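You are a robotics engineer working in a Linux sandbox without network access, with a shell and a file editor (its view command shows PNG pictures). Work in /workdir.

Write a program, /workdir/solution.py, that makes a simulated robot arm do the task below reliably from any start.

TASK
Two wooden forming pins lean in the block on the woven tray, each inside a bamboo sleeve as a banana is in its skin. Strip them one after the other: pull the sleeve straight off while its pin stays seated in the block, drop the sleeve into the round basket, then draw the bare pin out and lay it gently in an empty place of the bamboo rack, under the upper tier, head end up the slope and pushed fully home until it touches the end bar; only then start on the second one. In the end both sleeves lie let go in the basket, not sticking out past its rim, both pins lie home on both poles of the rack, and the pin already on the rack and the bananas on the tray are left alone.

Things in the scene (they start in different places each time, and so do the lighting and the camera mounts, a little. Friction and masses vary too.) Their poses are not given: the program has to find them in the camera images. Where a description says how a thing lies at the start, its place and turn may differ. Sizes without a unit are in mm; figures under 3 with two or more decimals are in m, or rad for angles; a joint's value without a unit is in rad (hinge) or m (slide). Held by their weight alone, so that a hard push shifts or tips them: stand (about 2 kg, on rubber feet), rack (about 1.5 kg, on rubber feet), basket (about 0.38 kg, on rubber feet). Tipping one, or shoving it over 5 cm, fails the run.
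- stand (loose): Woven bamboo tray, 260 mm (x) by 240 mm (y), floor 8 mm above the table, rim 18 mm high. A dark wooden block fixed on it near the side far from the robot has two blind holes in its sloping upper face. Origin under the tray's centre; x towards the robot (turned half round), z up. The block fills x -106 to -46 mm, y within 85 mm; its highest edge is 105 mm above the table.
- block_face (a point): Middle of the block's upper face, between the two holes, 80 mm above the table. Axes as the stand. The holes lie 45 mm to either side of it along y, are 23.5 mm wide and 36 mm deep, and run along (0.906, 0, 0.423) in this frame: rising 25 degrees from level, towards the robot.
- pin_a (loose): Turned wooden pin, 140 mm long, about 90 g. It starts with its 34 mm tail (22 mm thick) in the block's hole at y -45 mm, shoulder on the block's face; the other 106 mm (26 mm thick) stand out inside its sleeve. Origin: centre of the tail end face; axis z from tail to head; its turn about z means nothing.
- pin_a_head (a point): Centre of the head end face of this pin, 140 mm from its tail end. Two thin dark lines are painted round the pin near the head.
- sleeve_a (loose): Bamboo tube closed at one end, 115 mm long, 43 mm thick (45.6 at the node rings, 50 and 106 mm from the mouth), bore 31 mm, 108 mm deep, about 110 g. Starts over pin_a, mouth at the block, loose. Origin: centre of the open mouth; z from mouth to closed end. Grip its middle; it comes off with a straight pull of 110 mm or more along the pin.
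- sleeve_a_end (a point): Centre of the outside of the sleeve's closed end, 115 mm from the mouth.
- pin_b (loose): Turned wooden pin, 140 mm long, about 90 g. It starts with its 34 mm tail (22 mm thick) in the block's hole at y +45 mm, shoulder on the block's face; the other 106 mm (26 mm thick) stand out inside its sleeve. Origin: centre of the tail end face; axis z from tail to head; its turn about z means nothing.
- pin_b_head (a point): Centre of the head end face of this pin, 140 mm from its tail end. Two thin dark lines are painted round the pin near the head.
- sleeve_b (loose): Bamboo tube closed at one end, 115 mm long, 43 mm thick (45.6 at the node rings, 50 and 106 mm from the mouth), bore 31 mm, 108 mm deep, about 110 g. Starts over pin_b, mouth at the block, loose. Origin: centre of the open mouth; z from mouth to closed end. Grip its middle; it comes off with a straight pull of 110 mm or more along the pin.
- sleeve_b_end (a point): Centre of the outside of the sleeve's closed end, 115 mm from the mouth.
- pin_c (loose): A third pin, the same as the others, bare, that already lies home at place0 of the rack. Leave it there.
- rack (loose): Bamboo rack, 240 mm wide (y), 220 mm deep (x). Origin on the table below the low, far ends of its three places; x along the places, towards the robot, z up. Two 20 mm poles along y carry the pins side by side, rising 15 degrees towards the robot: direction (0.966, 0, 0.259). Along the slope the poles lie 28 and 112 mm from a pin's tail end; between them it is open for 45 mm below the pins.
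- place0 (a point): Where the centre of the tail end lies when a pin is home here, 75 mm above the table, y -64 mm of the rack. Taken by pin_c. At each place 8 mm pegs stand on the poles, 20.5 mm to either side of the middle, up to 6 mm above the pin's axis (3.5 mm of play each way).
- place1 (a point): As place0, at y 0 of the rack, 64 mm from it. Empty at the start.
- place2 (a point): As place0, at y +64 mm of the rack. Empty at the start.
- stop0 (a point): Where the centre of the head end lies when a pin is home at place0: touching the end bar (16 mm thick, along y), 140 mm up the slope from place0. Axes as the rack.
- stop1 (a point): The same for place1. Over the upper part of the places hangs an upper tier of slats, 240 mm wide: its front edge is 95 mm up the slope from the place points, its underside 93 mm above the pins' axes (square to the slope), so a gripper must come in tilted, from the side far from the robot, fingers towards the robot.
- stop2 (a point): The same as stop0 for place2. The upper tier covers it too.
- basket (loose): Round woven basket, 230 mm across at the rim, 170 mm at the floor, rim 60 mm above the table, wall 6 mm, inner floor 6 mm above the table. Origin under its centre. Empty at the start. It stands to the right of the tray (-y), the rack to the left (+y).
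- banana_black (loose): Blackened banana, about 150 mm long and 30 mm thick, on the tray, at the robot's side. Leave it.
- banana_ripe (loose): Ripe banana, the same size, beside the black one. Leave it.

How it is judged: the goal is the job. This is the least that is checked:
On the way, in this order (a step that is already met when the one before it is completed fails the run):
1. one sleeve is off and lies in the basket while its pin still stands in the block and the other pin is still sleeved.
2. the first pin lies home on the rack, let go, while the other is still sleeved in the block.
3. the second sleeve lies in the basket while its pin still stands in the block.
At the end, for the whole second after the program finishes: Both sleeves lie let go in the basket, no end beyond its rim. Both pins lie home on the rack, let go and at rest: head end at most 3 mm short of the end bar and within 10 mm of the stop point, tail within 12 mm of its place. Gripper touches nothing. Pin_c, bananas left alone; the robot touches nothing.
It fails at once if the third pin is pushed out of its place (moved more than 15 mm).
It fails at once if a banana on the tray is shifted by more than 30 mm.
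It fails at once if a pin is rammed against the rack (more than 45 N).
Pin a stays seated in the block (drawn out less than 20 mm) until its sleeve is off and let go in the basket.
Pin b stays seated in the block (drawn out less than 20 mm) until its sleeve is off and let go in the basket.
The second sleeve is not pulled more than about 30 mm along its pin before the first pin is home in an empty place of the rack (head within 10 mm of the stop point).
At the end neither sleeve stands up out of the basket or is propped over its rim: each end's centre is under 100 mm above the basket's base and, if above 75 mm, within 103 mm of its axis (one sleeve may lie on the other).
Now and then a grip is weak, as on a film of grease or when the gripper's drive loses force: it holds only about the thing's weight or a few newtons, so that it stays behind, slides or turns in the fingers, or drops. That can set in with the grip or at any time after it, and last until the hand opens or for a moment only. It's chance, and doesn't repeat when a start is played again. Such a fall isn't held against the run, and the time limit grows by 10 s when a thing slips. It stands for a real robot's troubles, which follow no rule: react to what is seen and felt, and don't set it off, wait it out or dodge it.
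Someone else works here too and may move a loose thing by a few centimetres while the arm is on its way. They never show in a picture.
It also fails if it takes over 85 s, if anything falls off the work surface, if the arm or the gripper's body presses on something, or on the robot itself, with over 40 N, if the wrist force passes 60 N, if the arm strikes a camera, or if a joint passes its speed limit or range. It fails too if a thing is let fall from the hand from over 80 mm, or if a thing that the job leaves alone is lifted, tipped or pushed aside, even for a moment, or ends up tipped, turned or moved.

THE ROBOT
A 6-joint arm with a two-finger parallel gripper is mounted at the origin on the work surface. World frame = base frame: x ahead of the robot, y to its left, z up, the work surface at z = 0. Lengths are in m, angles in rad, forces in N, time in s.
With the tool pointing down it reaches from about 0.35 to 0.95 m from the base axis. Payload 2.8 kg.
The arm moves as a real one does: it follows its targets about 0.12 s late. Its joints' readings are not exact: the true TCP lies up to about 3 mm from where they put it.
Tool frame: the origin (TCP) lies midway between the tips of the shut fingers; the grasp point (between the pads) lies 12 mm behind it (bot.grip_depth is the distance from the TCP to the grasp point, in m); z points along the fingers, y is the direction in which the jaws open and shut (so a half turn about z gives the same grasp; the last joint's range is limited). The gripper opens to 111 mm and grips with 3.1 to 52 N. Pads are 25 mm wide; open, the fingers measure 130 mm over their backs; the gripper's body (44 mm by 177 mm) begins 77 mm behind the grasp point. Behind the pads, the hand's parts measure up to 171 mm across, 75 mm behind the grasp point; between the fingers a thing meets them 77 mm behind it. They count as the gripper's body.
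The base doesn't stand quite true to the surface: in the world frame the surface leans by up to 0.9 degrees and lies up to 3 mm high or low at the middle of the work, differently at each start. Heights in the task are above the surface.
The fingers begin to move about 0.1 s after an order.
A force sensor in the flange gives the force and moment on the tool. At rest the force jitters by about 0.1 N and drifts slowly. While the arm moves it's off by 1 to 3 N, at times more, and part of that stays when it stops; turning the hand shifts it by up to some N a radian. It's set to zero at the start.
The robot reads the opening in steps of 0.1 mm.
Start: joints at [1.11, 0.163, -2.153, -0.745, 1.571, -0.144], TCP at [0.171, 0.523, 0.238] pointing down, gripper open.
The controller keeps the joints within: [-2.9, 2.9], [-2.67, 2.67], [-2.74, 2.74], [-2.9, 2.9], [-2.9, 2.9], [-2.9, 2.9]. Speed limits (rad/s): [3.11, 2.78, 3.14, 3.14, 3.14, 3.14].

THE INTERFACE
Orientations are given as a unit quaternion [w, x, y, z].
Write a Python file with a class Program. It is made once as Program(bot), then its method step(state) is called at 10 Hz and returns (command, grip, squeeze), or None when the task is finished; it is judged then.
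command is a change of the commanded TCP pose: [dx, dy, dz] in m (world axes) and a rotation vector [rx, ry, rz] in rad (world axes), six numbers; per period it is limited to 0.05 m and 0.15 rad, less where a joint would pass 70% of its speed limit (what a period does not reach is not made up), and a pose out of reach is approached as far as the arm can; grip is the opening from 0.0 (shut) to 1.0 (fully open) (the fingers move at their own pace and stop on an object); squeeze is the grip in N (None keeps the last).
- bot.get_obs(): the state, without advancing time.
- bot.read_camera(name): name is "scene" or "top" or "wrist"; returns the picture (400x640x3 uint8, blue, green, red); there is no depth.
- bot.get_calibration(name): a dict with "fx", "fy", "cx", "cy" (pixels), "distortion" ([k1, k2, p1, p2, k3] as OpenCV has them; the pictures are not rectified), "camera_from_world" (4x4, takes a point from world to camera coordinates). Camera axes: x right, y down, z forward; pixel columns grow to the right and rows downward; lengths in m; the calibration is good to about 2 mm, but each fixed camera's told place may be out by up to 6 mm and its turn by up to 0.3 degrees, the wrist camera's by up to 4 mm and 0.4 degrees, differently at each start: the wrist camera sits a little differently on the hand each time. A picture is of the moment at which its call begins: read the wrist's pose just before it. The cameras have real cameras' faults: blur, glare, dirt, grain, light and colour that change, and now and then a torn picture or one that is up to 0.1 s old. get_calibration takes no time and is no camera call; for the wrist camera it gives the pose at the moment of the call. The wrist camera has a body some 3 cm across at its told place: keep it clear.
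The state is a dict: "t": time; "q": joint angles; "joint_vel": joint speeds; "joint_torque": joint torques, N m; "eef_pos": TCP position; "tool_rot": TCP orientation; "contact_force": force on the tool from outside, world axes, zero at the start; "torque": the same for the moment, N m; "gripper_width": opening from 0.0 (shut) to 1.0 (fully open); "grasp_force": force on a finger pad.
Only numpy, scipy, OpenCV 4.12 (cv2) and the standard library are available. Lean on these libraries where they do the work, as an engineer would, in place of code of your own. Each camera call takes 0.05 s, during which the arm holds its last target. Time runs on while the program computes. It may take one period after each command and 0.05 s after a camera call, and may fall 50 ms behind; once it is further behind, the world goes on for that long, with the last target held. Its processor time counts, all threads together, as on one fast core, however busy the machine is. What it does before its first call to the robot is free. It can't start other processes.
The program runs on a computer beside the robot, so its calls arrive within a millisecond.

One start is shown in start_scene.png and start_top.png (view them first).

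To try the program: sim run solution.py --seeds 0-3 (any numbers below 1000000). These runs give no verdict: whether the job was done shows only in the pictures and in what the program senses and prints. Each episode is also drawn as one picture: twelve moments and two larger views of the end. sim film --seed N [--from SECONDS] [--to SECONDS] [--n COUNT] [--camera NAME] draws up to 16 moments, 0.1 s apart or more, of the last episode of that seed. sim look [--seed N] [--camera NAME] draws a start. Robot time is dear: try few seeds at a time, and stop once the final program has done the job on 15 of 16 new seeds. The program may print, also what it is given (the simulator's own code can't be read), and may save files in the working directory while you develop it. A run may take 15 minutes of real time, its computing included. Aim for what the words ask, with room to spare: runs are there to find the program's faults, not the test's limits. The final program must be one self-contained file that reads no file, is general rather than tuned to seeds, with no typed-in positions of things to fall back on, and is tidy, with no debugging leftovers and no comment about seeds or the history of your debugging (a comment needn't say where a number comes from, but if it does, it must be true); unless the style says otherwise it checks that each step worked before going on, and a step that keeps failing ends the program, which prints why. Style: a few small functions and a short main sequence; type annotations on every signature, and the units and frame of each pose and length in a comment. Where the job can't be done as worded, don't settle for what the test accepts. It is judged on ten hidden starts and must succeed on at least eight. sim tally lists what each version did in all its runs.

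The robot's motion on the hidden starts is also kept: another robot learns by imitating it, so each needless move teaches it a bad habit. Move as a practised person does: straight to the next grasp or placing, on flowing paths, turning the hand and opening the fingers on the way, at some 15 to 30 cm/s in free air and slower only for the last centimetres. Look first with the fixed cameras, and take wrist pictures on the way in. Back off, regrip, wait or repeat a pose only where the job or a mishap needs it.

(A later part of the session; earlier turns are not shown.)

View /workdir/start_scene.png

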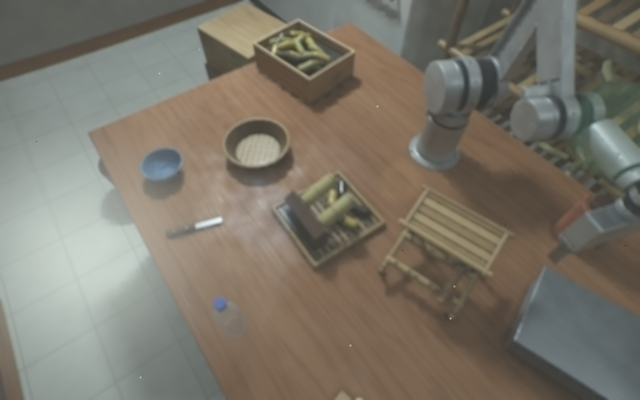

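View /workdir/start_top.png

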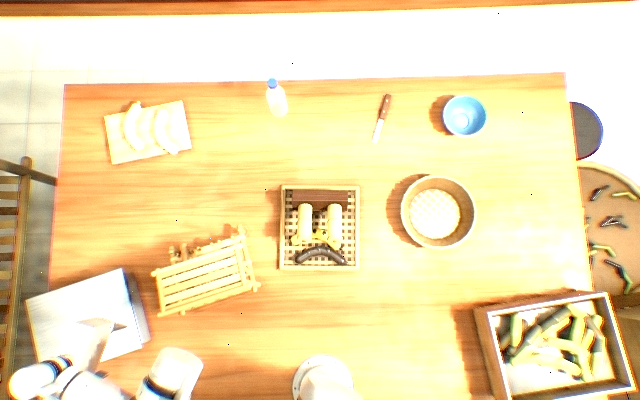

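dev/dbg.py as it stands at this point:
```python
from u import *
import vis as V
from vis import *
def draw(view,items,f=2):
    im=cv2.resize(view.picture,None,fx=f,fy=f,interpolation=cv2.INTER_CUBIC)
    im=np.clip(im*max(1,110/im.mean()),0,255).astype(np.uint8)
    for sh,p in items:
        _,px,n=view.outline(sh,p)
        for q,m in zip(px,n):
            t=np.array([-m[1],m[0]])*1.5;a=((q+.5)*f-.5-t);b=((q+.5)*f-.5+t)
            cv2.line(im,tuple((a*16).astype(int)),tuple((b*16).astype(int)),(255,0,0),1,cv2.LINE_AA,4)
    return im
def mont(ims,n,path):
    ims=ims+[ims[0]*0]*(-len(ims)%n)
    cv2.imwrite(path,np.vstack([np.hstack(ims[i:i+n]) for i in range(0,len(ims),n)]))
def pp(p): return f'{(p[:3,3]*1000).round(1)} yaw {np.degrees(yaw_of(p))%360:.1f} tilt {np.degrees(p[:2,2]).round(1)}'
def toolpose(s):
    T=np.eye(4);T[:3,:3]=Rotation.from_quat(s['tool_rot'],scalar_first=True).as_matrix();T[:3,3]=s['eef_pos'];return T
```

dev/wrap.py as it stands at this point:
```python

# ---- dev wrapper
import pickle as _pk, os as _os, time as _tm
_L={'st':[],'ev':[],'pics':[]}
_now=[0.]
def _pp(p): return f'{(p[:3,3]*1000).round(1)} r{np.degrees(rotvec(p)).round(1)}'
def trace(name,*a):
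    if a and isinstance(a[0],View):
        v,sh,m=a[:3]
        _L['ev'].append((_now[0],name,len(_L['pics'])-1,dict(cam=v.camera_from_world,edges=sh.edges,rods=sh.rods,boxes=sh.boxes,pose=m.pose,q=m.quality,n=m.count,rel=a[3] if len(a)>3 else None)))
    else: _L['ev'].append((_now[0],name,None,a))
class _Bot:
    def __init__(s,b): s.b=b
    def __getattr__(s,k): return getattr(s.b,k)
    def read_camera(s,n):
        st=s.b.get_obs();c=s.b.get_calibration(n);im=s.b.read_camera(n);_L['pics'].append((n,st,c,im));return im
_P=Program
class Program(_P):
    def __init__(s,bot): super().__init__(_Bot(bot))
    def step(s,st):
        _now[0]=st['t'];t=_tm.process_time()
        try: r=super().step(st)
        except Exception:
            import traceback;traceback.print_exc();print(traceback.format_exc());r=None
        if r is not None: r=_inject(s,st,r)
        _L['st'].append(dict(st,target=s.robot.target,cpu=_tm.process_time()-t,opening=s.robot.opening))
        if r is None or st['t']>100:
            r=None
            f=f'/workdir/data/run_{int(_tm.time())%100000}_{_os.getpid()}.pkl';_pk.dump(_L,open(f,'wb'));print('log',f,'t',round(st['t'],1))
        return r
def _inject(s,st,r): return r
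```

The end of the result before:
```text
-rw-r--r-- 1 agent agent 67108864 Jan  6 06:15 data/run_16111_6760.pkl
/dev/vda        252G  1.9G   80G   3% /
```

```bash
cd /workdir/dev; python3 - <<'E'
import pickle,glob
f=glob.glob('../data/run_*')[0]
u=pickle._Unpickler(open(f,'rb'))
try: u.load()
except Exception as e: print(type(e))
st=u.metastack
lists=[x for s in st for x in s if isinstance(x,list)]
print([len(l) for l in lists],[len(s) for s in st])
pics=[x for s in st for x in s if isinstance(x,tuple) and len(x)==4 and isinstance(x[0],str)]
import cv2
pickle.dump(dict(st=lists[0],ev=lists[1],pics=[(n,s,c,cv2.imencode('.png',i)[1]) for n,s,c,i in pics]),open('../data/r0.pkl','wb'));print(len(pics))
E
rm ../data/run_*
python3 - <<'E'
s=open('wrap.py').read()
s=s.replace("_pk.dump(_L,open(f,'wb'))","_L['pics']=[(n,a,c,cv2.imencode('.jpg',i,[cv2.IMWRITE_JPEG_QUALITY,97,cv2.IMWRITE_JPEG_SAMPLING_FACTOR,cv2.IMWRITE_JPEG_SAMPLING_FACTOR_444])[1]) for n,a,c,i in _L['pics']];_pk.dump(_L,open(f,'wb'))")
open('wrap.py','w').write(s)
E
cat > show.py <<'E'
from dbg import *
import sys
def load(f): return pickle.load(open(glob.glob(f'/workdir/data/*{f}*')[0],'rb'))
def rp(p): return f'{(p[:3,3]*1000).round(1)} r{np.degrees(rotvec(p)).round(1)}'
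def events(L,t0=0,t1=999,names=None):
    for t,n,i,a in L['ev']:
        if not t0<=t<=t1 or names and n not in names: continue
        if i is None: print(f'{t:.2f}',n,*[np.round(x,1) if isinstance(x,np.ndarray) else x for x in a])
        else: print(f"{t:.2f} {n} #{i} q{a['q']:.2f} n{a['n']}",rp(a['rel']) if a['rel'] is not None else pp(a['pose']))
def states(L,t0,t1):
    for s in L['st']:
        if t0<=s['t']<=t1: print(f"{s['t']:.2f}",(s['eef_pos']*1000).round(1),((s['target'][:3,3]-s['eef_pos'])*1000).round(1),'F',s['contact_force'].round(1),f"w{s['gripper_width']*111:.1f} g{s['grasp_force']:.1f} cpu{s['cpu']*1000:.0f}")
def picture(L,i):
    n,s,c,b=L['pics'][i];im=cv2.imdecode(b,1);ev=[(k,a) for t,k,j,a in L['ev'] if j==i and k!='fingers']
    v=View(im,c,ev[0][1]['cam'] if ev else c['camera_from_world'])
    im=draw(v,[(Shape(a['edges'],a['rods'],a['boxes']),a['pose']) for k,a in ev],1)
    cv2.putText(im,f"#{i} t{s['t']:.1f} "+' '.join(f"{k}{a['q']:.2f}" for k,a in ev),(5,20),0,.6,(0,0,255),2);return im
if __name__=='__main__':
    L=load(sys.argv[2]);m=sys.argv[1];a=sys.argv[3:]
    if m=='e': events(L,*map(float,a[:2]),names=a[2:])
    if m=='s': states(L,*map(float,a))
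    if m=='p': mont([picture(L,int(i)) for i in a],3,'/workdir/pics/z.png')
E
python3 show.py e r0; python3 show.py s r0 4.5 9;  python3 show.py s r0 15 24; python3 show.py s r0 36 40
```

```text
<class 'EOFError'>
[319, 201, 0] [1, 6, 86, 4]
86
0.00 fingers #2 q0.76 n139 [-2.7  2.8 -0.2] yaw 360.0 tilt [ 0. -0.]
0.73 fingers #3 q0.76 n139 [-2.7  2.8 -0.2] yaw 360.0 tilt [ 0. -0.]
0.98 fingers #4 q0.75 n139 [-2.7  2.8 -0.2] yaw 360.0 tilt [ 0. -0.]
1.23 fingers #5 q0.74 n139 [-2.7  2.8 -0.2] yaw 360.0 tilt [-0. -0.]
1.48 fingers #6 q0.72 n139 [-2.6  2.8 -0.2] yaw 360.0 tilt [-0. -0.]
1.73 fingers #7 q0.74 n140 [-2.7  2.7 -0.1] yaw 360.0 tilt [-0. -0.]
1.98 fingers #8 q0.71 n139 [-2.7  2.8 -0.1] yaw 360.0 tilt [-0. -0.]
2.98 track #12 q0.41 n139 [502.6  35.3   5.5] yaw 171.5 tilt [-0.3 -0.6]
2.98 seat #12 q0.27 n113 [ 1.3  0.3 -3.4] r[-0.   3.4 -0.4]
3.23 track #13 q0.48 n163 [507.1  34.5   4. ] yaw 171.6 tilt [-0.3 -0.6]
3.23 seat #13 q0.39 n110 [ 1.2  0.3 -3.5] r[-0.   3.3 -0.2]
3.48 track #14 q0.47 n171 [507.2  34.6   3.4] yaw 171.4 tilt [-0.1 -0.8]
3.48 seat #14 q0.35 n104 [ 1.1  0.2 -3.2] r[-0.   3.3 -0.2]
3.73 track #15 q0.45 n201 [507.5  34.8   3.8] yaw 171.5 tilt [-0.  -0.8]
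3.73 seat #15 q0.45 n114 [ 1.   0.1 -3.4] r[-0.   3.5 -0.1]
3.98 track #16 q0.46 n243 [507.4  35.1   3.9] yaw 171.8 tilt [ 0.1 -0.8]
3.98 seat #16 q0.51 n113 [ 0.7  0.  -3.4] r[-0.   3.5 -0.1]
4.23 track #17 q0.45 n238 [507.7  34.8   4. ] yaw 171.7 tilt [ 0.1 -0.7]
4.23 seat #17 q0.45 n133 [ 1.  -0.1 -3.4] r[0.  3.9 0.2]
4.48 track #18 q0.43 n176 [508.   34.5   4.2] yaw 171.7 tilt [-0.1 -0.6]
4.48 seat #18 q0.40 n118 [ 0.7  0.  -3.5] r[0.  4.  0.2]
4.73 track #19 q0.44 n142 [508.2  34.4   4.3] yaw 171.8 tilt [-0.1 -0.7]
4.73 seat #19 q0.40 n94 [ 0.9  0.2 -3.5] r[-0.   3.5 -0.1]
4.98 track #20 q0.42 n128 [508.1  34.4   4.3] yaw 171.7 tilt [-0.1 -0.7]
4.98 seat #20 q0.35 n82 [ 0.6 -0.  -3.1] r[0.  3.4 0.1]
5.18 close
5.83 held #21 q0.33 n64 [ 0.2 -0.4 -1.6] r[ 0.  -0.1  0. ]
6.08 held #22 q0.33 n62 [-1.5 -0.7 -5.7] r[ 0.  -2.8  0.1]
6.33 held #23 q0.37 n64 [-0.1 -0.5 -2.3] r[0. 0. 0.]
6.58 held #24 q0.38 n64 [-0.4 -0.7 -3.1] r[ 0.  -0.8  0.1]
6.83 held #25 q0.34 n62 [-1.2 -0.9 -5.5] r[ 0.  -2.3  0.2]
7.08 held #26 q0.37 n63 [-0.6 -0.7 -3.4] r[ 0.  -1.2  0.2]
7.33 held #27 q0.46 n65 [-0.1 -0.  -1.1] r[ 0.  -0.9  0.2]
7.58 held #28 q0.42 n64 [ 0.7 -0.1 -0.9] r[0.  0.1 0.2]
7.83 held #29 q0.49 n65 [ 0.  -0.1 -1.4] r[ 0.  -0.9  0.2]
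8.08 held #30 q0.43 n65 [-1.  -0.3 -2.8] r[ 0.  -2.4  0.4]
8.33 held #31 q0.45 n65 [-0.6  0.6  1.1] r[ 0.  -1.3  0.3]
8.58 held #32 q0.46 n65 [-0.3 -0.4 -2.4] r[ 0.  -1.4  0.3]
8.83 held #33 q0.51 n64 [-0.  -0.2 -1.1] r[ 0.  -0.8  0.4]
9.08 held #34 q0.39 n65 [-0.5  0.5  1.2] r[ 0.  -1.   0.4]
9.33 held #35 q0.34 n65 [-0.3  0.3  0.9] r[ 0.  -0.8  0.3]
9.33 track #35 q0.42 n80 [ 631.7 -324.9   -2.7] yaw 359.1 tilt [-0.2 -0.1]
9.58 held #36 q0.36 n65 [-0.4  0.5  1.5] r[ 0.  -0.6  0.4]
9.58 track #36 q0.41 n94 [ 632.3 -324.5   -1.4] yaw 358.3 tilt [-0.  -0.3]
9.83 held #37 q0.40 n65 [-0.4  0.4  1.2] r[ 0.  -0.8  0.4]
9.83 track #37 q0.45 n95 [ 632.5 -324.3   -1.3] yaw 0.0 tilt [ 0.  -0.2]
10.08 held #38 q0.36 n65 [-0.5  0.4  1. ] r[ 0.  -1.   0.4]
10.08 track #38 q0.42 n85 [ 632.4 -324.4   -1.1] yaw 358.4 tilt [ 0.  -0.3]
10.33 held #39 q0.46 n65 [-0.7  0.7  1.7] r[ 0.  -1.1  0.4]
10.33 track #39 q0.37 n73 [ 632.3 -324.4   -1.1] yaw 358.5 tilt [-0.1 -0.2]
10.58 held #40 q0.48 n65 [-0.7  0.8  2.1] r[ 0.  -0.8  0.3]
10.58 track #40 q0.28 n60 [ 632.6 -324.6   -0.8] yaw 359.4 tilt [-0.1 -0.3]
10.78 release
12.98 track #48 q0.48 n215 [506.6  34.5   2. ] yaw 172.0 tilt [-0.3 -0.4]
12.98 seat #48 q0.25 n31 [-34.   -0.9   1.6] r[-0.   2.4 -0.2]
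13.23 track #49 q0.43 n289 [507.3  34.7   4.2] yaw 172.1 tilt [-0.1 -0.5]
13.23 seat #49 q0.37 n61 [-35.2   0.3   0.5] r[0.  2.7 0.1]
13.48 track #50 q0.45 n266 [507.5  35.4   4.3] yaw 172.1 tilt [-0.2 -0.6]
13.48 seat #50 q0.50 n62 [-35.4   0.8   0.5] r[0.  2.6 0.2]
13.73 track #51 q0.39 n230 [506.7  35.8   3.8] yaw 172.1 tilt [ 0.  -0.5]
13.73 seat #51 q0.46 n61 [-31.5   0.8   0.8] r[0.  2.3 0.5]
13.98 track #52 q0.45 n174 [508.9  35.    4.8] yaw 172.0 tilt [-0.3 -0.9]
13.98 seat #52 q0.57 n62 [-35.3  -0.1   0.8] r[0.  2.7 0.1]
14.23 track #53 q0.52 n171 [508.3  34.8   4.3] yaw 171.7 tilt [-0.  -0.7]
14.23 seat #53 q0.63 n60 [-35.4  -0.2   0.9] r[0.  2.5 0.2]
14.48 track #54 q0.53 n165 [508.3  34.5   4.6] yaw 171.7 tilt [ 0.  -0.7]
14.48 seat #54 q0.64 n58 [-36.3  -0.2   0.9] r[0.  2.6 0.1]
14.73 track #55 q0.44 n156 [508.3  34.3   4.5] yaw 171.8 tilt [ 0.  -0.7]
14.73 seat #55 q0.64 n49 [-37.8  -0.3   1. ] r[0.  2.6 0.1]
14.98 track #56 q0.39 n145 [508.4  34.1   4.8] yaw 171.7 tilt [-0.  -0.6]
14.98 seat #56 q0.59 n37 [-34.   -0.4   0.8] r[0.  2.4 0.1]
15.23 track #57 q0.42 n132 [508.4  34.2   4.6] yaw 171.7 tilt [-0.  -0.6]
15.23 seat #57 q0.56 n31 [-34.   -0.4   0.8] r[0.  2.4 0.2]
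15.48 track #58 q0.47 n109 [508.6  34.    4.7] yaw 171.6 tilt [-0.1 -0.6]
15.48 seat #58 q0.50 n26 [-34.   -0.5   0.6] r[0.  2.5 0.2]
15.58 close
16.33 held #59 q0.12 n69 [0.5 0.4 1.2] r[ 0.   1.3 -0.1]
16.58 held #60 q0.11 n67 [ 0.2 -0.2 -0.6] r[ 0.  -0.8  0. ]
16.83 held #61 q0.11 n69 [ 3.2 -0.2 -3. ] r[ 0.   3.3 -0. ]
17.08 held #62 q0.19 n71 [ 3.  -0.4  2.5] r[ 0.  3. -0.]
17.33 held #63 q0.31 n68 [ 1.1 -0.6  1.7] r[0.1 2.  0.1]
17.58 held #64 q0.38 n67 [-2.2  0.3  1.5] r[ 0.1 -1.5  0.2]
17.83 held #65 q0.46 n67 [-2.4  0.4  2.1] r[ 0.1 -1.6  0.2]
18.08 held #66 q0.42 n67 [-2.   0.3  1.7] r[ 0.1 -1.1  0.2]
18.33 held #67 q0.39 n67 [-1.9  0.4  1.9] r[ 0.1 -1.   0.1]
18.33 track #67 q0.53 n251 [502.6 415.8  10.1] yaw 200.5 tilt [-0.  -0.6]
18.63 held #68 q0.51 n67 [-2.1  0.4  1.9] r[ 0.1 -1.2  0.1]
18.63 track #68 q0.52 n290 [502.5 415.9  10. ] yaw 200.5 tilt [-0.1 -0.6]
18.88 held #69 q0.53 n67 [-2.2  0.3  1.4] r[ 0.1 -1.5  0.1]
18.88 track #69 q0.49 n285 [502.2 416.1   9.6] yaw 200.6 tilt [-0.  -0.8]
19.13 held #70 q0.44 n67 [-2.1  0.4  1.7] r[ 0.1 -1.2  0.1]
19.13 track #70 q0.47 n232 [503.4 416.1  10.2] yaw 200.5 tilt [-0.2 -0.8]
19.38 held #71 q0.51 n67 [-2.4  0.5  1.8] r[ 0.1 -1.5  0.1]
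19.38 track #71 q0.43 n224 [501.4 416.3   8.6] yaw 200.5 tilt [ 0.1 -0.8]
19.63 held #72 q0.51 n67 [-2.2  0.6  2.2] r[ 0.1 -1.3  0.1]
19.63 track #72 q0.47 n214 [500.7 416.1   7.9] yaw 200.5 tilt [ 0.4 -0.5]
19.88 held #73 q0.46 n67 [-2.3  0.6  2.2] r[ 0.  -1.3  0.1]
19.88 track #73 q0.46 n218 [500.5 415.9   7.6] yaw 200.4 tilt [ 0.5 -0.5]
20.13 held #74 q0.46 n67 [-2.2  0.5  2.2] r[ 0.  -1.2  0.1]
20.13 track #74 q0.44 n231 [500.4 415.9   7.4] yaw 200.5 tilt [ 0.4 -0.4]
20.38 held #75 q0.48 n67 [-2.2  0.5  2.3] r[ 0.1 -1.2  0.1]
20.38 track #75 q0.44 n233 [500.6 415.9   7.3] yaw 200.4 tilt [ 0.4 -0.5]
20.63 held #76 q0.48 n67 [-2.3  0.6  2.5] r[ 0.1 -1.3  0.1]
20.63 track #76 q0.45 n233 [500.6 416.    7.2] yaw 200.5 tilt [ 0.4 -0.4]
20.88 held #77 q0.48 n67 [-2.4  0.6  2.2] r[ 0.  -1.4  0.1]
20.88 track #77 q0.44 n226 [500.7 415.9   7.2] yaw 200.5 tilt [ 0.4 -0.5]
21.18 feel [0. 0. 0.] [-5.  -0.4  5.1] [-4.9 -0.   3.1]
21.28 feel [-0.4 -0.5  0.4] [-4.9 -0.3  4.2] [-3.7 -0.   3.1]
21.38 feel [-0.3  0.   0.3] [-4.1 -0.   3. ] [-2.7 -0.1  3.2]
21.48 feel [-0.6 -0.3 -0.6] [-2.9  0.3  1.4] [-1.6 -0.1  3.2]
21.58 feel [-0.9  0.  -1.1] [-1.7  0.1 -0.1] [-0.6 -0.2  3. ]
21.68 feel [-1.1  0.1 -1.4] [-0.5 -0.4 -0.2] [ 0.2 -0.2  2.7]
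21.78 feel [-1.4 -0.2 -0.4] [ 0.1 -0.6  1.3] [ 1.  -0.1  2.3]
21.88 feel [-0.4  0.4  0.1] [ 0.8 -0.6  2.4] [ 1.6 -0.2  2.1]
21.98 feel [-5.2 -0.3 -1.6] [ 1.  -0.5  3.1] [ 2.6 -0.1  2.1]
22.08 feel [-7.1 -0.4 -2. ] [ 1.2 -0.5  3.6] [ 1.7 -0.2  1. ]
22.18 feel [-4.1  0.2 -2.4] [ 1.1 -0.5  3.6] [ 0.5 -0.2 -0.2]
22.28 feel [-0.4 -0.  -0.8] [ 0.9 -0.6  3.8] [ 0.  -0.2 -1.4]
22.38 feel [-0.7 -0.2 -0.3] [ 0.2 -0.8  4. ] [ 1.  -0.2 -2.6]
22.48 feel [ 0.1  0.2 -0.4] [ 0.6 -0.7  1.6] [ 1.9 -0.3 -3.9]
22.58 feel [-3.2  0.2  6.4] [ 0.9 -0.4 -0.6] [ 3.1 -0.2 -5.1]
22.58 release
23.03 track #78 q0.38 n205 [500.8 415.8   7.3] yaw 200.3 tilt [ 0.5 -0.6]
23.03 laid #78 q0.43 n87 [ 0.4 -1.6 -0.5] r[ 0.  -0.3  0.1]
23.28 track #79 q0.37 n205 [500.6 415.8   7. ] yaw 200.4 tilt [ 0.5 -0.5]
23.28 laid #79 q0.43 n88 [ 0.3 -1.5 -0.2] r[-0.  -0.2  0. ]
23.53 track #80 q0.35 n232 [502.  416.5   9. ] yaw 200.6 tilt [ 0.5 -0.3]
23.53 laid #80 q0.41 n96 [ 0.6 -1.1 -0.4] r[-0.  -0.5 -0.3]
23.78 track #81 q0.44 n267 [501.1 416.    7.9] yaw 200.4 tilt [ 0.1 -0.7]
23.78 laid #81 q0.49 n102 [ 0.3 -1.5 -0.5] r[-0.  -0.2 -0.1]
24.03 track #82 q0.46 n280 [500.8 416.    8. ] yaw 200.3 tilt [ 0.2 -0.7]
24.03 laid #82 q0.49 n95 [ 0.5 -1.4 -0.6] r[ 0.   0.1 -0.3]
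24.28 track #83 q0.28 n306 [496.9 412.7  14.8] yaw 201.0 tilt [ 0.5 -0.4]
24.28 laid #83 q0.54 n94 [-1.1  2.2  0.1] r[-0.  -0.2 -0.9]
25.53 track #88 q0.44 n155 [507.2  34.2   4.1] yaw 171.5 tilt [ 0.2 -0.3]
25.53 seat #88 q0.41 n107 [ 1.2  0.3 -3.8] r[0.  4.  0.1]
25.78 track #89 q0.45 n172 [506.2  18.   -1.1] yaw 170.5 tilt [-0.1 -0.4]
25.78 seat #89 q0.47 n114 [ 1.4  0.4 -3.9] r[ 0.   4.1 -0. ]
26.03 track #90 q0.46 n212 [507.   34.1   3.8] yaw 171.6 tilt [ 0.  -0.8]
26.03 seat #90 q0.42 n115 [ 0.9  0.7 -3.3] r[-0.   3.8 -0.5]
26.28 track #91 q0.49 n223 [507.2  34.6   3.9] yaw 171.7 tilt [ 0.1 -0.8]
26.28 seat #91 q0.45 n114 [ 0.9  0.3 -3.5] r[-0.   3.7 -0.2]
26.53 track #92 q0.55 n225 [507.3  34.8   4.1] yaw 171.8 tilt [ 0.1 -0.7]
26.53 seat #92 q0.50 n114 [ 0.8  0.3 -3.5] r[-0.   3.6 -0.1]
26.78 track #93 q0.46 n233 [507.8  34.6   4.2] yaw 171.8 tilt [-0.1 -0.8]
26.78 seat #93 q0.46 n132 [ 0.9  0.2 -3.4] r[-0.   3.8 -0.1]
27.03 track #94 q0.49 n183 [508.3  34.4   3.7] yaw 171.8 tilt [-0.4 -0.7]
27.03 seat #94 q0.37 n110 [ 0.7  0.5 -3.4] r[-0.   3.7 -0.3]
27.28 track #95 q0.49 n156 [507.5  34.4   4.1] yaw 171.8 tilt [ 0.  -0.8]
27.28 seat #95 q0.36 n92 [ 0.8  0.4 -3. ] r[-0.   3.3 -0.3]
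27.53 track #96 q0.47 n147 [508.   34.3   4.2] yaw 171.8 tilt [-0.1 -0.7]
27.53 seat #96 q0.34 n82 [ 0.7  0.3 -2.8] r[-0.   3.3 -0.2]
27.63 close
28.28 held #97 q0.34 n62 [-1.3 -0.5 -3.7] r[-0.  -2.1  0.1]
28.53 held #98 q0.35 n62 [-2.4 -0.7 -6.7] r[-0.  -4.2  0.1]
28.78 held #99 q0.30 n60 [-3.8 -0.6 -7.8] r[-0.  -6.6  0.2]
29.03 held #100 q0.33 n60 [-4.1 -0.7 -8.8] r[-0.  -7.6  0.2]
29.28 held #101 q0.29 n60 [-3.3 -0.9 -9.2] r[-0.  -7.2  0.2]
29.53 held #102 q0.32 n60 [-4.1 -0.7 -8.9] r[-0.  -7.9  0.2]
29.78 held #103 q0.40 n61 [-3.4 -0.8 -9.6] r[-0.  -7.8  0.2]
30.03 held #104 q0.37 n61 [-3.3 -1.  -9.3] r[-0.  -7.8  0.2]
30.28 held #105 q0.37 n61 [ -3.3  -1.  -10. ] r[-0.  -7.8  0.2]
30.53 held #106 q0.42 n61 [-3.3 -0.9 -9.9] r[-0.  -7.8  0.2]
30.78 held #107 q0.38 n61 [-3.3 -0.8 -9.9] r[-0.  -7.8  0.3]
31.03 held #108 q0.39 n61 [-3.4 -1.  -9.9] r[-0.  -7.8  0.2]
31.28 held #109 q0.37 n61 [-3.5 -0.6 -9.7] r[-0.  -7.9  0.3]
31.53 held #110 q0.40 n61 [-3.5 -0.9 -9.7] r[-0.  -7.9  0.3]
31.53 track #110 q0.33 n75 [ 633.2 -324.8   -2.6] yaw 357.6 tilt [-0.1 -0.1]
31.78 held #111 q0.43 n48 [-0.8 -0.8 -8.1] r[-0.  -7.6  0.3]
31.78 track #111 q0.43 n69 [ 632.6 -324.9   -2. ] yaw 356.0 tilt [ 0.1 -0.1]
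32.03 held #112 q0.34 n61 [-2.5 -0.9 -8. ] r[-0.  -5.6  0.3]
32.28 held #113 q0.38 n61 [-2.5 -1.2 -8.5] r[-0.1 -5.8  0.4]
32.53 held #114 q0.41 n63 [-0.9 -1.3 -5.5] r[-0.1 -4.1  0.4]
32.78 held #115 q0.44 n63 [-0.9 -1.3 -5.1] r[-0.  -4.8  0.2]
33.08 release
34.78 track #121 q0.46 n104 [523.8  29.6   1.4] yaw 174.6 tilt [-0.1 -0.6]
34.78 seat #121 q0.01 n2 [-34.   -0.    0.8] r[-0.   2.5 -0. ]
35.03 track #122 q0.55 n162 [523.6  29.4   2.4] yaw 174.5 tilt [ 0.1 -0.5]
35.03 seat #122 q0.41 n32 [-34.   -0.3   0.8] r[0.  2.7 0.5]
35.28 track #123 q0.45 n238 [523.7  29.6   3.6] yaw 174.7 tilt [ 0.1 -0.1]
35.28 seat #123 q0.43 n62 [-34.8   0.2   0.5] r[0. 3. 1.]
35.53 track #124 q0.52 n206 [518.1  37.    7.2] yaw 175.0 tilt [ 0.8 -0.8]
35.53 seat #124 q0.46 n48 [-34.7   0.7   0.7] r[0.  2.6 0.4]
35.78 track #125 q0.62 n142 [524.6  29.9   4.3] yaw 174.4 tilt [-0.1 -0.5]
35.78 seat #125 q0.62 n62 [-35.    0.5   0.8] r[0.  2.6 0.4]
36.03 track #126 q0.54 n135 [523.9  29.7   3.6] yaw 174.4 tilt [ 0.1 -0.5]
36.03 seat #126 q0.66 n62 [-35.    0.6   1. ] r[0.  2.4 0.3]
36.28 track #127 q0.55 n172 [524.5  29.4   4.1] yaw 174.4 tilt [ 0.2 -0.5]
36.28 seat #127 q0.63 n59 [-35.8   0.5   1.2] r[0.  2.3 0.2]
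36.53 track #128 q0.53 n169 [524.7  29.    4.3] yaw 174.4 tilt [ 0.1 -0.7]
36.53 seat #128 q0.60 n50 [-38.    0.1   1.2] r[0.  2.3 0.1]
36.78 track #129 q0.48 n154 [523.4  29.4   2.4] yaw 174.5 tilt [ 0.1 -0.5]
36.78 seat #129 q0.48 n40 [-35.5   0.4   1.1] r[0.  2.2 0.2]
37.03 track #130 q0.43 n134 [524.2  28.9   3.6] yaw 174.5 tilt [ 0.1 -0.4]
37.03 seat #130 q0.42 n32 [-34.    0.2   0.6] r[0.  2.6 0.4]
37.23 close
37.98 held #131 q0.08 n67 [-2.  0.  1.] r[-0.  -0.8  0. ]
38.23 held #132 q0.09 n67 [-1.1  0.   0.4] r[-0.1 -0.6 -0.1]
38.48 held #133 q0.09 n67 [-2.1 -0.  -1.5] r[-0.  -1.7  0. ]
38.73 held #134 q0.19 n69 [ 1.2 -0.1  0.4] r[-0.   1.2 -0. ]
38.98 held #135 q0.24 n71 [3.  0.3 4.8] r[-0.   3.6  0. ]
4.58 [511.2  78.5 111.8] [ -5.1   0.7 -12.7] F [ 6.1 -8.2 -2.8] w75.1 g0.0 cpu9
4.73 [508.   78.6 104.5] [-3.3  0.8 -8.8] F [ 5.9 -8.2 -2.8] w75.1 g0.0 cpu41
4.83 [507.   78.6 100.7] [-3.2  0.8 -7.1] F [ 6.  -8.1 -3.1] w75.1 g0.0 cpu11
4.98 [504.7  78.6  95.8] [-1.1  0.7 -2.8] F [ 5.6 -8.1 -3.5] w75.1 g0.0 cpu108
5.08 [504.4  78.7  94.5] [-0.8  0.6 -1.5] F [ 5.7 -8.2 -3. ] w75.1 g0.0 cpu0
5.18 [504.   78.7  93.8] [-0.4  0.6 -0.7] F [ 5.2 -8.6 -2.9] w75.1 g0.0 cpu1
5.28 [503.9  78.7  93.5] [-0.3  0.6 -0.5] F [ 5.5 -8.5 -2.7] w75.1 g0.0 cpu0
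5.38 [503.9  78.7  93.5] [-0.3  0.6 -0.5] F [ 5.6 -8.7 -2.5] w67.4 g0.0 cpu0
5.48 [503.9  79.3  93.6] [-0.3 -0.  -0.5] F [ 5.6 -8.6 -2.9] w55.6 g0.0 cpu0
5.58 [503.8  79.7  93.5] [-0.2 -0.4 -0.5] F [ 5.3 -7.3 -2.8] w43.5 g13.1 cpu0
5.68 [503.8  79.7  93.5] [-0.8 -0.3  0. ] F [ 5.5 -9.  -2.6] w43.1 g30.0 cpu19
5.83 [503.8  79.7  93.5] [-2.8 -0.   1.5] F [ 5.6 -8.9 -3. ] w43.1 g30.0 cpu7
5.93 [503.7  79.7  93.5] [-7.5  0.6  4.3] F [ 7.  -8.6 -2.5] w43.1 g30.0 cpu18
6.08 [502.1  79.9  93.6] [-13.8   1.5   8.3] F [ 8.7 -7.8 -1.6] w43.1 g30.0 cpu16
6.18 [496.8  80.4  95.8] [-19.4   2.5  11.3] F [ 8.1 -8.5 -1.8] w43.1 g30.0 cpu5
6.33 [487.2  81.7 102.8] [-22.7   3.    9.8] F [ 6.6 -8.  -3.7] w43.1 g30.0 cpu15
6.43 [477.7  82.8 106.6] [-26.9   3.8  11.8] F [ 6.1 -8.1 -4.7] w43.1 g30.0 cpu8
6.58 [463.7  84.9 114.7] [-26.6   3.6   9.4] F [ 6.2 -7.8 -4.4] w43.1 g30.0 cpu10
6.68 [451.9  86.5 118.2] [-28.6   4.   11.6] F [ 7.  -8.  -4.4] w43.1 g30.0 cpu8
6.83 [436.6  88.9 126.2] [-25.8   2.6  10.4] F [ 6.8 -8.3 -4.6] w43.1 g30.0 cpu11
6.93 [424.7  90.3 129.7] [-22.9  -0.5  17.2] F [ 6.1 -7.9 -4.1] w43.1 g30.0 cpu6
7.08 [410.7  91.6 139. ] [-12.5  -8.2  21.7] F [ 6.4 -7.8 -4.3] w43.1 g30.0 cpu8
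7.18 [402.6  91.6 146.3] [ -1.5 -20.9  29.7] F [ 5.6 -7.1 -4.9] w43.1 g30.0 cpu9
7.33 [397.6  86.9 163. ] [ 11.8 -35.   26.1] F [ 6.1 -7.4 -3.9] w43.1 g30.0 cpu10
7.43 [395.8  76.  171.6] [ 25.3 -47.4  25.7] F [ 5.  -7.2 -5.1] w43.1 g30.0 cpu13
7.58 [407.8  53.9 189.1] [ 26.2 -50.9  11.5] F [ 6.5 -6.9 -4.4] w43.1 g30.0 cpu10
7.68 [417.8  34.3 196.3] [ 29.5 -57.9   4.7] F [ 4.8 -7.5 -3.4] w43.1 g30.0 cpu9
7.83 [431.1   4.5 202. ] [ 29.6 -54.7  -1.9] F [ 5.7 -6.5 -2.9] w43.1 g30.0 cpu6
7.93 [442.8 -17.1 202.9] [ 31.2 -59.6  -5.2] F [ 5.7 -5.9 -2.6] w43.1 g30.0 cpu5
8.08 [458.3 -48.7 200.2] [ 28.9 -54.2  -7. ] F [ 5.7 -6.7 -3.3] w43.1 g30.0 cpu10
8.18 [470.5 -70.5 199.4] [ 29.8 -58.5 -12.3] F [ 5.8 -7.5 -2.4] w43.1 g30.0 cpu10
8.33 [ 485.6 -101.7  192.9] [ 27.8 -53.2 -13.2] F [ 5.8 -9.3 -2.3] w43.1 g30.0 cpu13
8.43 [ 497.7 -123.1  189.6] [ 28.7 -57.6 -17.6] F [ 5.4 -9.  -2. ] w43.1 g30.0 cpu8
8.58 [ 511.9 -153.6  178.6] [ 27.3 -53.1 -14.9] F [ 5.6 -7.9 -4.4] w43.1 g30.0 cpu14
8.68 [ 524.  -175.   174.6] [ 28.1 -57.5 -19. ] F [ 6.  -8.8 -2.7] w43.1 g30.0 cpu8
8.83 [ 537.4 -205.8  162.3] [ 28.1 -52.6 -13.6] F [ 5.2 -7.9 -3.4] w43.1 g30.0 cpu10
8.93 [ 549.4 -227.3  158.4] [ 29.5 -57.  -16.9] F [ 4.1 -8.6 -1.3] w43.1 g30.0 cpu7
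15.08 [535.2  75.8  95.1] [-4.6 -0.1 -6.7] F [ 4.1 -7.4 -4.6] w58.1 g0.0 cpu9
15.23 [531.9  75.9  90.8] [-2.9 -0.1 -2.8] F [ 4.8 -8.2 -4.8] w58.1 g0.0 cpu66
15.33 [531.   76.   89.3] [-2.4 -0.1 -1. ] F [ 4.6 -7.8 -5. ] w58.1 g0.0 cpu8
15.48 [528.8  76.1  87.8] [-0.6 -0.1  0.4] F [ 3.7 -7.9 -5.1] w58.1 g0.0 cpu78
15.58 [528.5  76.2  87.6] [-0.2 -0.2  0.6] F [ 4.6 -8.3 -5.3] w58.1 g0.0 cpu0
15.68 [528.   76.2  87.4] [ 0.2 -0.2  0.9] F [ 5.4 -7.8 -5.4] w58.1 g0.0 cpu0
15.78 [527.9  76.2  87.3] [ 0.3 -0.2  0.9] F [ 5.4 -7.6 -5.3] w50.4 g0.0 cpu0
15.88 [527.9  76.2  87.4] [ 0.3 -0.2  0.9] F [ 5.3 -7.7 -5.4] w38.6 g0.0 cpu0
15.98 [527.9  76.1  87.3] [ 0.3 -0.1  0.9] F [  3.7 -11.6  -3.7] w26.4 g1.1 cpu0
16.08 [527.9  76.2  87.4] [ 0.3 -0.2  0.9] F [ 3.5 -9.5 -4. ] w25.5 g30.0 cpu0
16.18 [527.9  76.2  87.5] [-0.5 -0.1  1.2] F [ 4.  -9.3 -6.2] w25.5 g30.0 cpu15
16.33 [528.   76.2  88.2] [-2.6  0.2  1.5] F [ 4.7 -8.4 -8.7] w25.5 g30.0 cpu12
16.43 [527.1  76.2  88.7] [-5.9  0.8  3.2] F [ 4.9 -8.5 -9.1] w25.5 g30.0 cpu8
16.58 [524.7  76.3  90.3] [-9.6  1.5  4.6] F [  5.9  -7.4 -10.7] w25.5 g30.0 cpu9
16.68 [521.1  76.7  91.7] [-13.9   2.2   7. ] F [  5.   -6.9 -10.3] w25.5 g30.0 cpu10
16.83 [514.4  77.7  96.2] [-15.4   2.6   7.9] F [  6.7  -7.8 -12.9] w25.5 g30.0 cpu20
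16.93 [507.5  78.7  98.8] [-15.1   3.3  15. ] F [  6.   -9.4 -11.6] w25.5 g30.0 cpu6
17.08 [499.6  80.7 106.6] [-11.3   3.6  22.9] F [ 4.8 -7.5 -5. ] w25.5 g30.0 cpu13
17.18 [496.2  82.3 114.6] [-7.6  7.3 33.3] F [ 4.4 -7.3 -7.8] w25.5 g30.0 cpu8
17.33 [489.1  85.4 132.6] [ 4.3 14.3 31.9] F [ 5.4 -8.4 -6.7] w25.5 g30.0 cpu8
17.43 [485.4  90.3 144.9] [17.3 25.5 29.6] F [ 2.9 -8.9 -8.3] w25.5 g30.0 cpu9
17.58 [492.8 102.1 166. ] [21.4 34.5 10.6] F [ 3.7 -8.2 -6.9] w25.5 g30.0 cpu9
17.68 [501.4 114.9 176.7] [26.2 45.9 -3.2] F [ 3.  -7.4 -5.6] w25.5 g30.0 cpu8
17.83 [514.9 139.3 181.2] [ 26.4  46.2 -11.3] F [ 4.4 -7.5 -5.9] w25.5 g30.0 cpu15
17.93 [523.5 158.  178.3] [ 31.3  52.2 -11.7] F [ 3.8 -6.6 -4.7] w25.5 g30.0 cpu9
18.08 [538.  187.5 171.2] [26.8 46.5 -7.8] F [ 4.  -6.4 -6.4] w25.5 g30.0 cpu8
18.18 [549.9 207.  169.6] [19.6 49.8 -9.2] F [ 3.3 -7.3 -6.5] w25.5 g30.0 cpu9
18.33 [561.2 235.9 163.9] [10.6 46.1 -5.7] F [ 4.5 -6.3 -5.9] w25.5 g30.0 cpu394
18.48 [568.1 259.  161.5] [-1.3 45.1 -5.8] F [ 4.  -6.7 -6.6] w25.5 g30.0 cpu8
18.63 [571.8 283.5 159.2] [-14.4  40.7  -6.2] F [ 4.4 -4.6 -6.1] w25.5 g30.0 cpu78
18.73 [567.3 301.4 156.3] [-19.9  42.5  -6. ] F [ 4.7 -4.5 -5.4] w25.5 g30.0 cpu7
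18.88 [555.3 326.3 152.7] [-18.1  36.8  -5.1] F [ 5.4 -5.1 -5.5] w25.5 g30.0 cpu102
18.98 [548.2 342.3 151.6] [-21.4  36.8  -7. ] F [ 4.4 -5.4 -6. ] w25.5 g30.0 cpu7
19.13 [536.1 365.3 148.3] [-19.8  25.7  -7.2] F [ 4.1 -5.5 -6. ] w25.5 g30.0 cpu74
19.23 [530.1 379.  147.4] [-24.6  18.5 -10.2] F [ 3.3 -4.4 -5.2] w25.5 g30.0 cpu11
19.38 [517.5 393.5 142.9] [-23.2   6.3 -10.4] F [ 4.4 -4.3 -5.3] w25.5 g30.0 cpu76
19.48 [507.1 397.4 135.2] [-23.9   2.5  -7.5] F [ 4.2 -4.5 -5.4] w25.5 g30.0 cpu7
19.63 [492.6 399.8 128.1] [-19.6   0.1  -5.2] F [ 4.4 -3.6 -4.9] w25.5 g30.0 cpu65
19.73 [484.7 400.2 126.2] [-20.4  -0.8  -7.5] F [ 4.4 -4.1 -4.7] w25.5 g30.0 cpu11
19.88 [472.6 400.2 122.3] [-15.4  -1.7  -7.5] F [ 4.1 -4.4 -5.4] w25.5 g30.0 cpu179
19.98 [465.7 399.8 118.8] [-13.9  -2.6  -7.4] F [ 4.8 -5.  -4.8] w25.5 g30.0 cpu7
20.13 [456.9 398.7 114.8] [-9.2 -3.1 -6.8] F [ 4.5 -4.3 -5. ] w25.5 g30.0 cpu106
20.23 [452.8 397.8 112.1] [-8.6 -3.4 -7.5] F [ 4.  -5.  -5.8] w25.5 g30.0 cpu10
20.38 [447.5 395.8 108.2] [-5.8 -2.3 -7.1] F [ 4.6 -5.2 -5.2] w25.5 g30.0 cpu63
20.48 [445.1 395.  105.6] [-5.5 -2.2 -7.8] F [ 5.1 -4.7 -5.3] w25.5 g30.0 cpu6
20.63 [441.7 393.9 102. ] [-3.7 -1.6 -7.2] F [ 4.7 -4.6 -5.9] w25.5 g30.0 cpu104
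20.73 [440.6 393.6 100.2] [-3.6 -1.8 -7.6] F [ 4.3 -3.9 -4.9] w25.5 g30.0 cpu11
20.88 [438.9 393.1  97.9] [-2.5 -1.5 -6.5] F [ 3.9 -4.8 -5. ] w25.5 g30.0 cpu81
20.98 [438.3 393.   96.8] [-2.2 -1.5 -5.9] F [ 3.9 -4.8 -4.7] w25.5 g30.0 cpu0
21.08 [437.3 392.5  94.5] [-1.2 -1.  -3.6] F [ 4.3 -5.  -5. ] w25.5 g30.0 cpu0
21.18 [436.5 392.   92.6] [-1.5 -0.9 -1.3] F [ 3.9 -4.3 -4.8] w25.5 g30.0 cpu0
21.28 [436.2 391.9  91.8] [-2.2 -1.  -0.2] F [ 4.2 -3.7 -4.5] w25.5 g30.0 cpu0
21.38 [435.3 391.3  91. ] [-2.1 -0.8  1. ] F [ 4.2 -4.2 -4.5] w25.5 g30.0 cpu0
21.48 [434.  390.4  90. ] [-1.8 -0.3  2.1] F [ 4.1 -3.8 -5.5] w25.5 g30.0 cpu0
21.58 [432.4 390.1  89. ] [-1.1 -0.2  2.9] F [ 4.4 -4.1 -6.1] w25.5 g30.0 cpu0
21.68 [431.2 390.1  89.3] [-0.6 -0.6  2.5] F [ 4.5 -4.2 -6.4] w25.5 g30.0 cpu0
21.78 [430.9 390.1  90.8] [-1.  -0.8  1. ] F [ 5.  -3.6 -5.5] w25.5 g30.0 cpu0
21.88 [430.6 390.   91.8] [-1.5 -1.   0.3] F [ 4.4 -4.5 -4.8] w25.5 g30.0 cpu0
21.98 [430.6 390.   92.4] [-1.  -0.7 -1.7] F [ 8.  -2.4 -7.7] w25.5 g30.0 cpu1
22.08 [430.5 389.9  92.8] [-0.2 -0.3 -3.5] F [ 9.7 -1.7 -8.5] w25.5 g30.0 cpu0
22.18 [430.6 390.   92.7] [-0.2 -0.4 -4.8] F [ 7.  -3.2 -8.1] w25.5 g30.0 cpu0
22.28 [430.8 390.1  92.8] [-1.6 -1.  -5.7] F [ 4.  -4.2 -5.6] w25.5 g30.0 cpu1
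22.38 [431.4 390.5  92.6] [-3.4 -1.7 -6.4] F [ 4.3 -3.9 -5.2] w25.5 g30.0 cpu0
22.48 [430.5 390.1  90.6] [-3.8 -1.9 -5.2] F [ 3.7 -4.6 -5.2] w25.5 g30.0 cpu0
22.58 [429.6 389.6  88.6] [-3.  -1.4 -3.2] F [ 8.4 -2.9  0.6] w25.5 g30.0 cpu0
22.68 [429.6 389.8  88.1] [-3.  -1.5 -2.8] F [ 9.6 -8.7 14.7] w25.5 g30.0 cpu1
22.78 [427.5 389.1  86.8] [-0.9 -0.9 -1.5] F [ 4.6 -4.5 -4.3] w33.1 g0.0 cpu0
22.88 [427.  389.1  86.6] [ 0.8 -0.4  0.5] F [ 4.5 -3.5 -3.9] w40.8 g0.0 cpu25
23.03 [427.  389.1  86.6] [3.7 0.6 4.8] F [ 4.4 -3.7 -3.8] w41.9 g0.0 cpu58
23.13 [426.6 388.8  86.5] [ 9.9  2.8 12.7] F [ 4.6 -3.8 -4.4] w42.1 g0.0 cpu14
23.28 [428.6 390.1  90.2] [18.3  4.  19.2] F [ 3.3 -5.  -5.2] w42.1 g0.0 cpu71
23.38 [433.3 393.   96.7] [29.8  3.9 24.5] F [ 3.2 -5.2 -5.2] w42.1 g0.0 cpu9
23.53 [445.1 398.4 110.2] [38.   0.7 23.2] F [ 3.5 -4.  -5.7] w42.1 g0.0 cpu76
23.63 [458.8 400.8 122. ] [43.6 -1.8 26.3] F [ 3.6 -4.4 -4.2] w42.1 g0.0 cpu25
23.78 [482.1 403.4 136.1] [35.  -7.5 31. ] F [ 4.4 -3.9 -4.8] w42.1 g0.0 cpu76
23.88 [496.3 402.7 147.5] [ 28.2 -13.4  42.9] F [ 4.1 -4.1 -5.5] w42.1 g0.0 cpu10
36.03 [546.5 -18.7 150. ] [  4.8  -1.  -25.7] F [ 4.2 -7.5 -4.4] w58.1 g0.0 cpu39
36.13 [552.2 -19.4 140.7] [ -1.3  -0.5 -26.2] F [ 4.1 -7.5 -3.9] w58.1 g0.0 cpu8
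36.28 [551.8 -18.7 124.2] [ -2.4  -1.2 -16.6] F [ 3.9 -7.4 -5.9] w58.1 g0.0 cpu53
36.38 [551.7 -18.4 116.6] [ -5.2  -1.3 -14.3] F [ 3.8 -7.9 -5.2] w58.1 g0.0 cpu8
36.53 [549.3 -17.8 107.7] [ -5.9  -1.5 -10.1] F [ 5.6 -7.7 -4.6] w58.1 g0.0 cpu60
36.63 [547.3 -17.3 103.6] [ -7.   -1.6 -10.2] F [ 3.9 -7.1 -4.8] w58.1 g0.0 cpu13
36.78 [543.4 -16.7  98.2] [-5.5 -1.9 -8.2] F [ 4.5 -7.2 -4.7] w58.1 g0.0 cpu61
36.88 [541.2 -17.3  94.8] [-5.  -1.1 -7. ] F [ 4.7 -6.7 -4.6] w58.1 g0.0 cpu19
37.03 [537.8 -17.8  90.4] [-2.6 -0.6 -3.6] F [ 4.8 -7.9 -6. ] w58.1 g0.0 cpu50
37.13 [536.7 -17.9  88.8] [-1.9 -0.5 -2.2] F [ 4.6 -7.9 -4.6] w58.1 g0.0 cpu1
37.23 [535.5 -17.8  87.5] [-0.7 -0.7 -1. ] F [ 4.5 -8.1 -4.4] w58.1 g0.0 cpu0
37.33 [535.  -17.7  87. ] [-0.2 -0.8 -0.5] F [ 4.5 -8.3 -4.8] w58.1 g0.0 cpu0
37.43 [535.  -17.7  87. ] [-0.2 -0.8 -0.4] F [ 4.9 -8.4 -4.5] w50.4 g0.0 cpu0
37.53 [535.1 -17.7  87. ] [-0.3 -0.8 -0.4] F [ 4.8 -8.5 -4.5] w38.6 g0.0 cpu0
37.63 [535. -18.  87.] [-0.2 -0.5 -0.4] F [  3.6 -10.2  -3.8] w26.4 g0.7 cpu0
37.73 [535.  -18.1  87. ] [-0.2 -0.4 -0.4] F [ 3.9 -8.9 -4. ] w25.5 g29.9 cpu0
37.83 [535.  -18.2  87. ] [-0.9 -0.2 -0. ] F [ 4.5 -9.8 -4.4] w25.6 g13.9 cpu22
37.98 [535.  -18.2  87. ] [-3.  0.  1.] F [ 4.5 -9.9 -4.5] w25.8 g8.7 cpu12
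38.08 [533.7 -18.   86.3] [-5.9  0.2  3.8] F [  4.8 -10.   -4.4] w25.8 g8.7 cpu8
38.23 [530.2 -17.5  85. ] [-8.6  0.2  8.2] F [  6.2 -11.1  -5. ] w25.8 g8.7 cpu8
38.33 [526.8 -17.   87.4] [-13.1   0.5   9.7] F [ 6.  -9.6 -5.7] w25.8 g8.7 cpu13
38.48 [521.  -16.5  94.1] [-15.2   1.9   7.7] F [ 5.2 -8.4 -5.8] w25.8 g8.7 cpu12
38.58 [514.4 -16.   97.2] [-13.9   7.   11.6] F [ 4.9 -8.8 -5.7] w25.8 g8.7 cpu11
38.73 [505.8 -14.7 103.9] [-6.6 16.7 14.8] F [ 5.3 -8.5 -6. ] w25.8 g8.7 cpu10
38.83 [503.4 -12.9 109.2] [-0.9 31.8 22.8] F [  4.  -10.6  -6.2] w26.1 g8.7 cpu11
38.98 [501.   -1.7 121.3] [ 8.5 42.5 25.5] F [  4.3 -23.9  -0.4] w23.0 g8.3 cpu13
39.08 [500.5  14.1 130.2] [ 9.  26.7 16.7] F [ 3.9 -6.3 -5. ] w9.4 g0.0 cpu10
```

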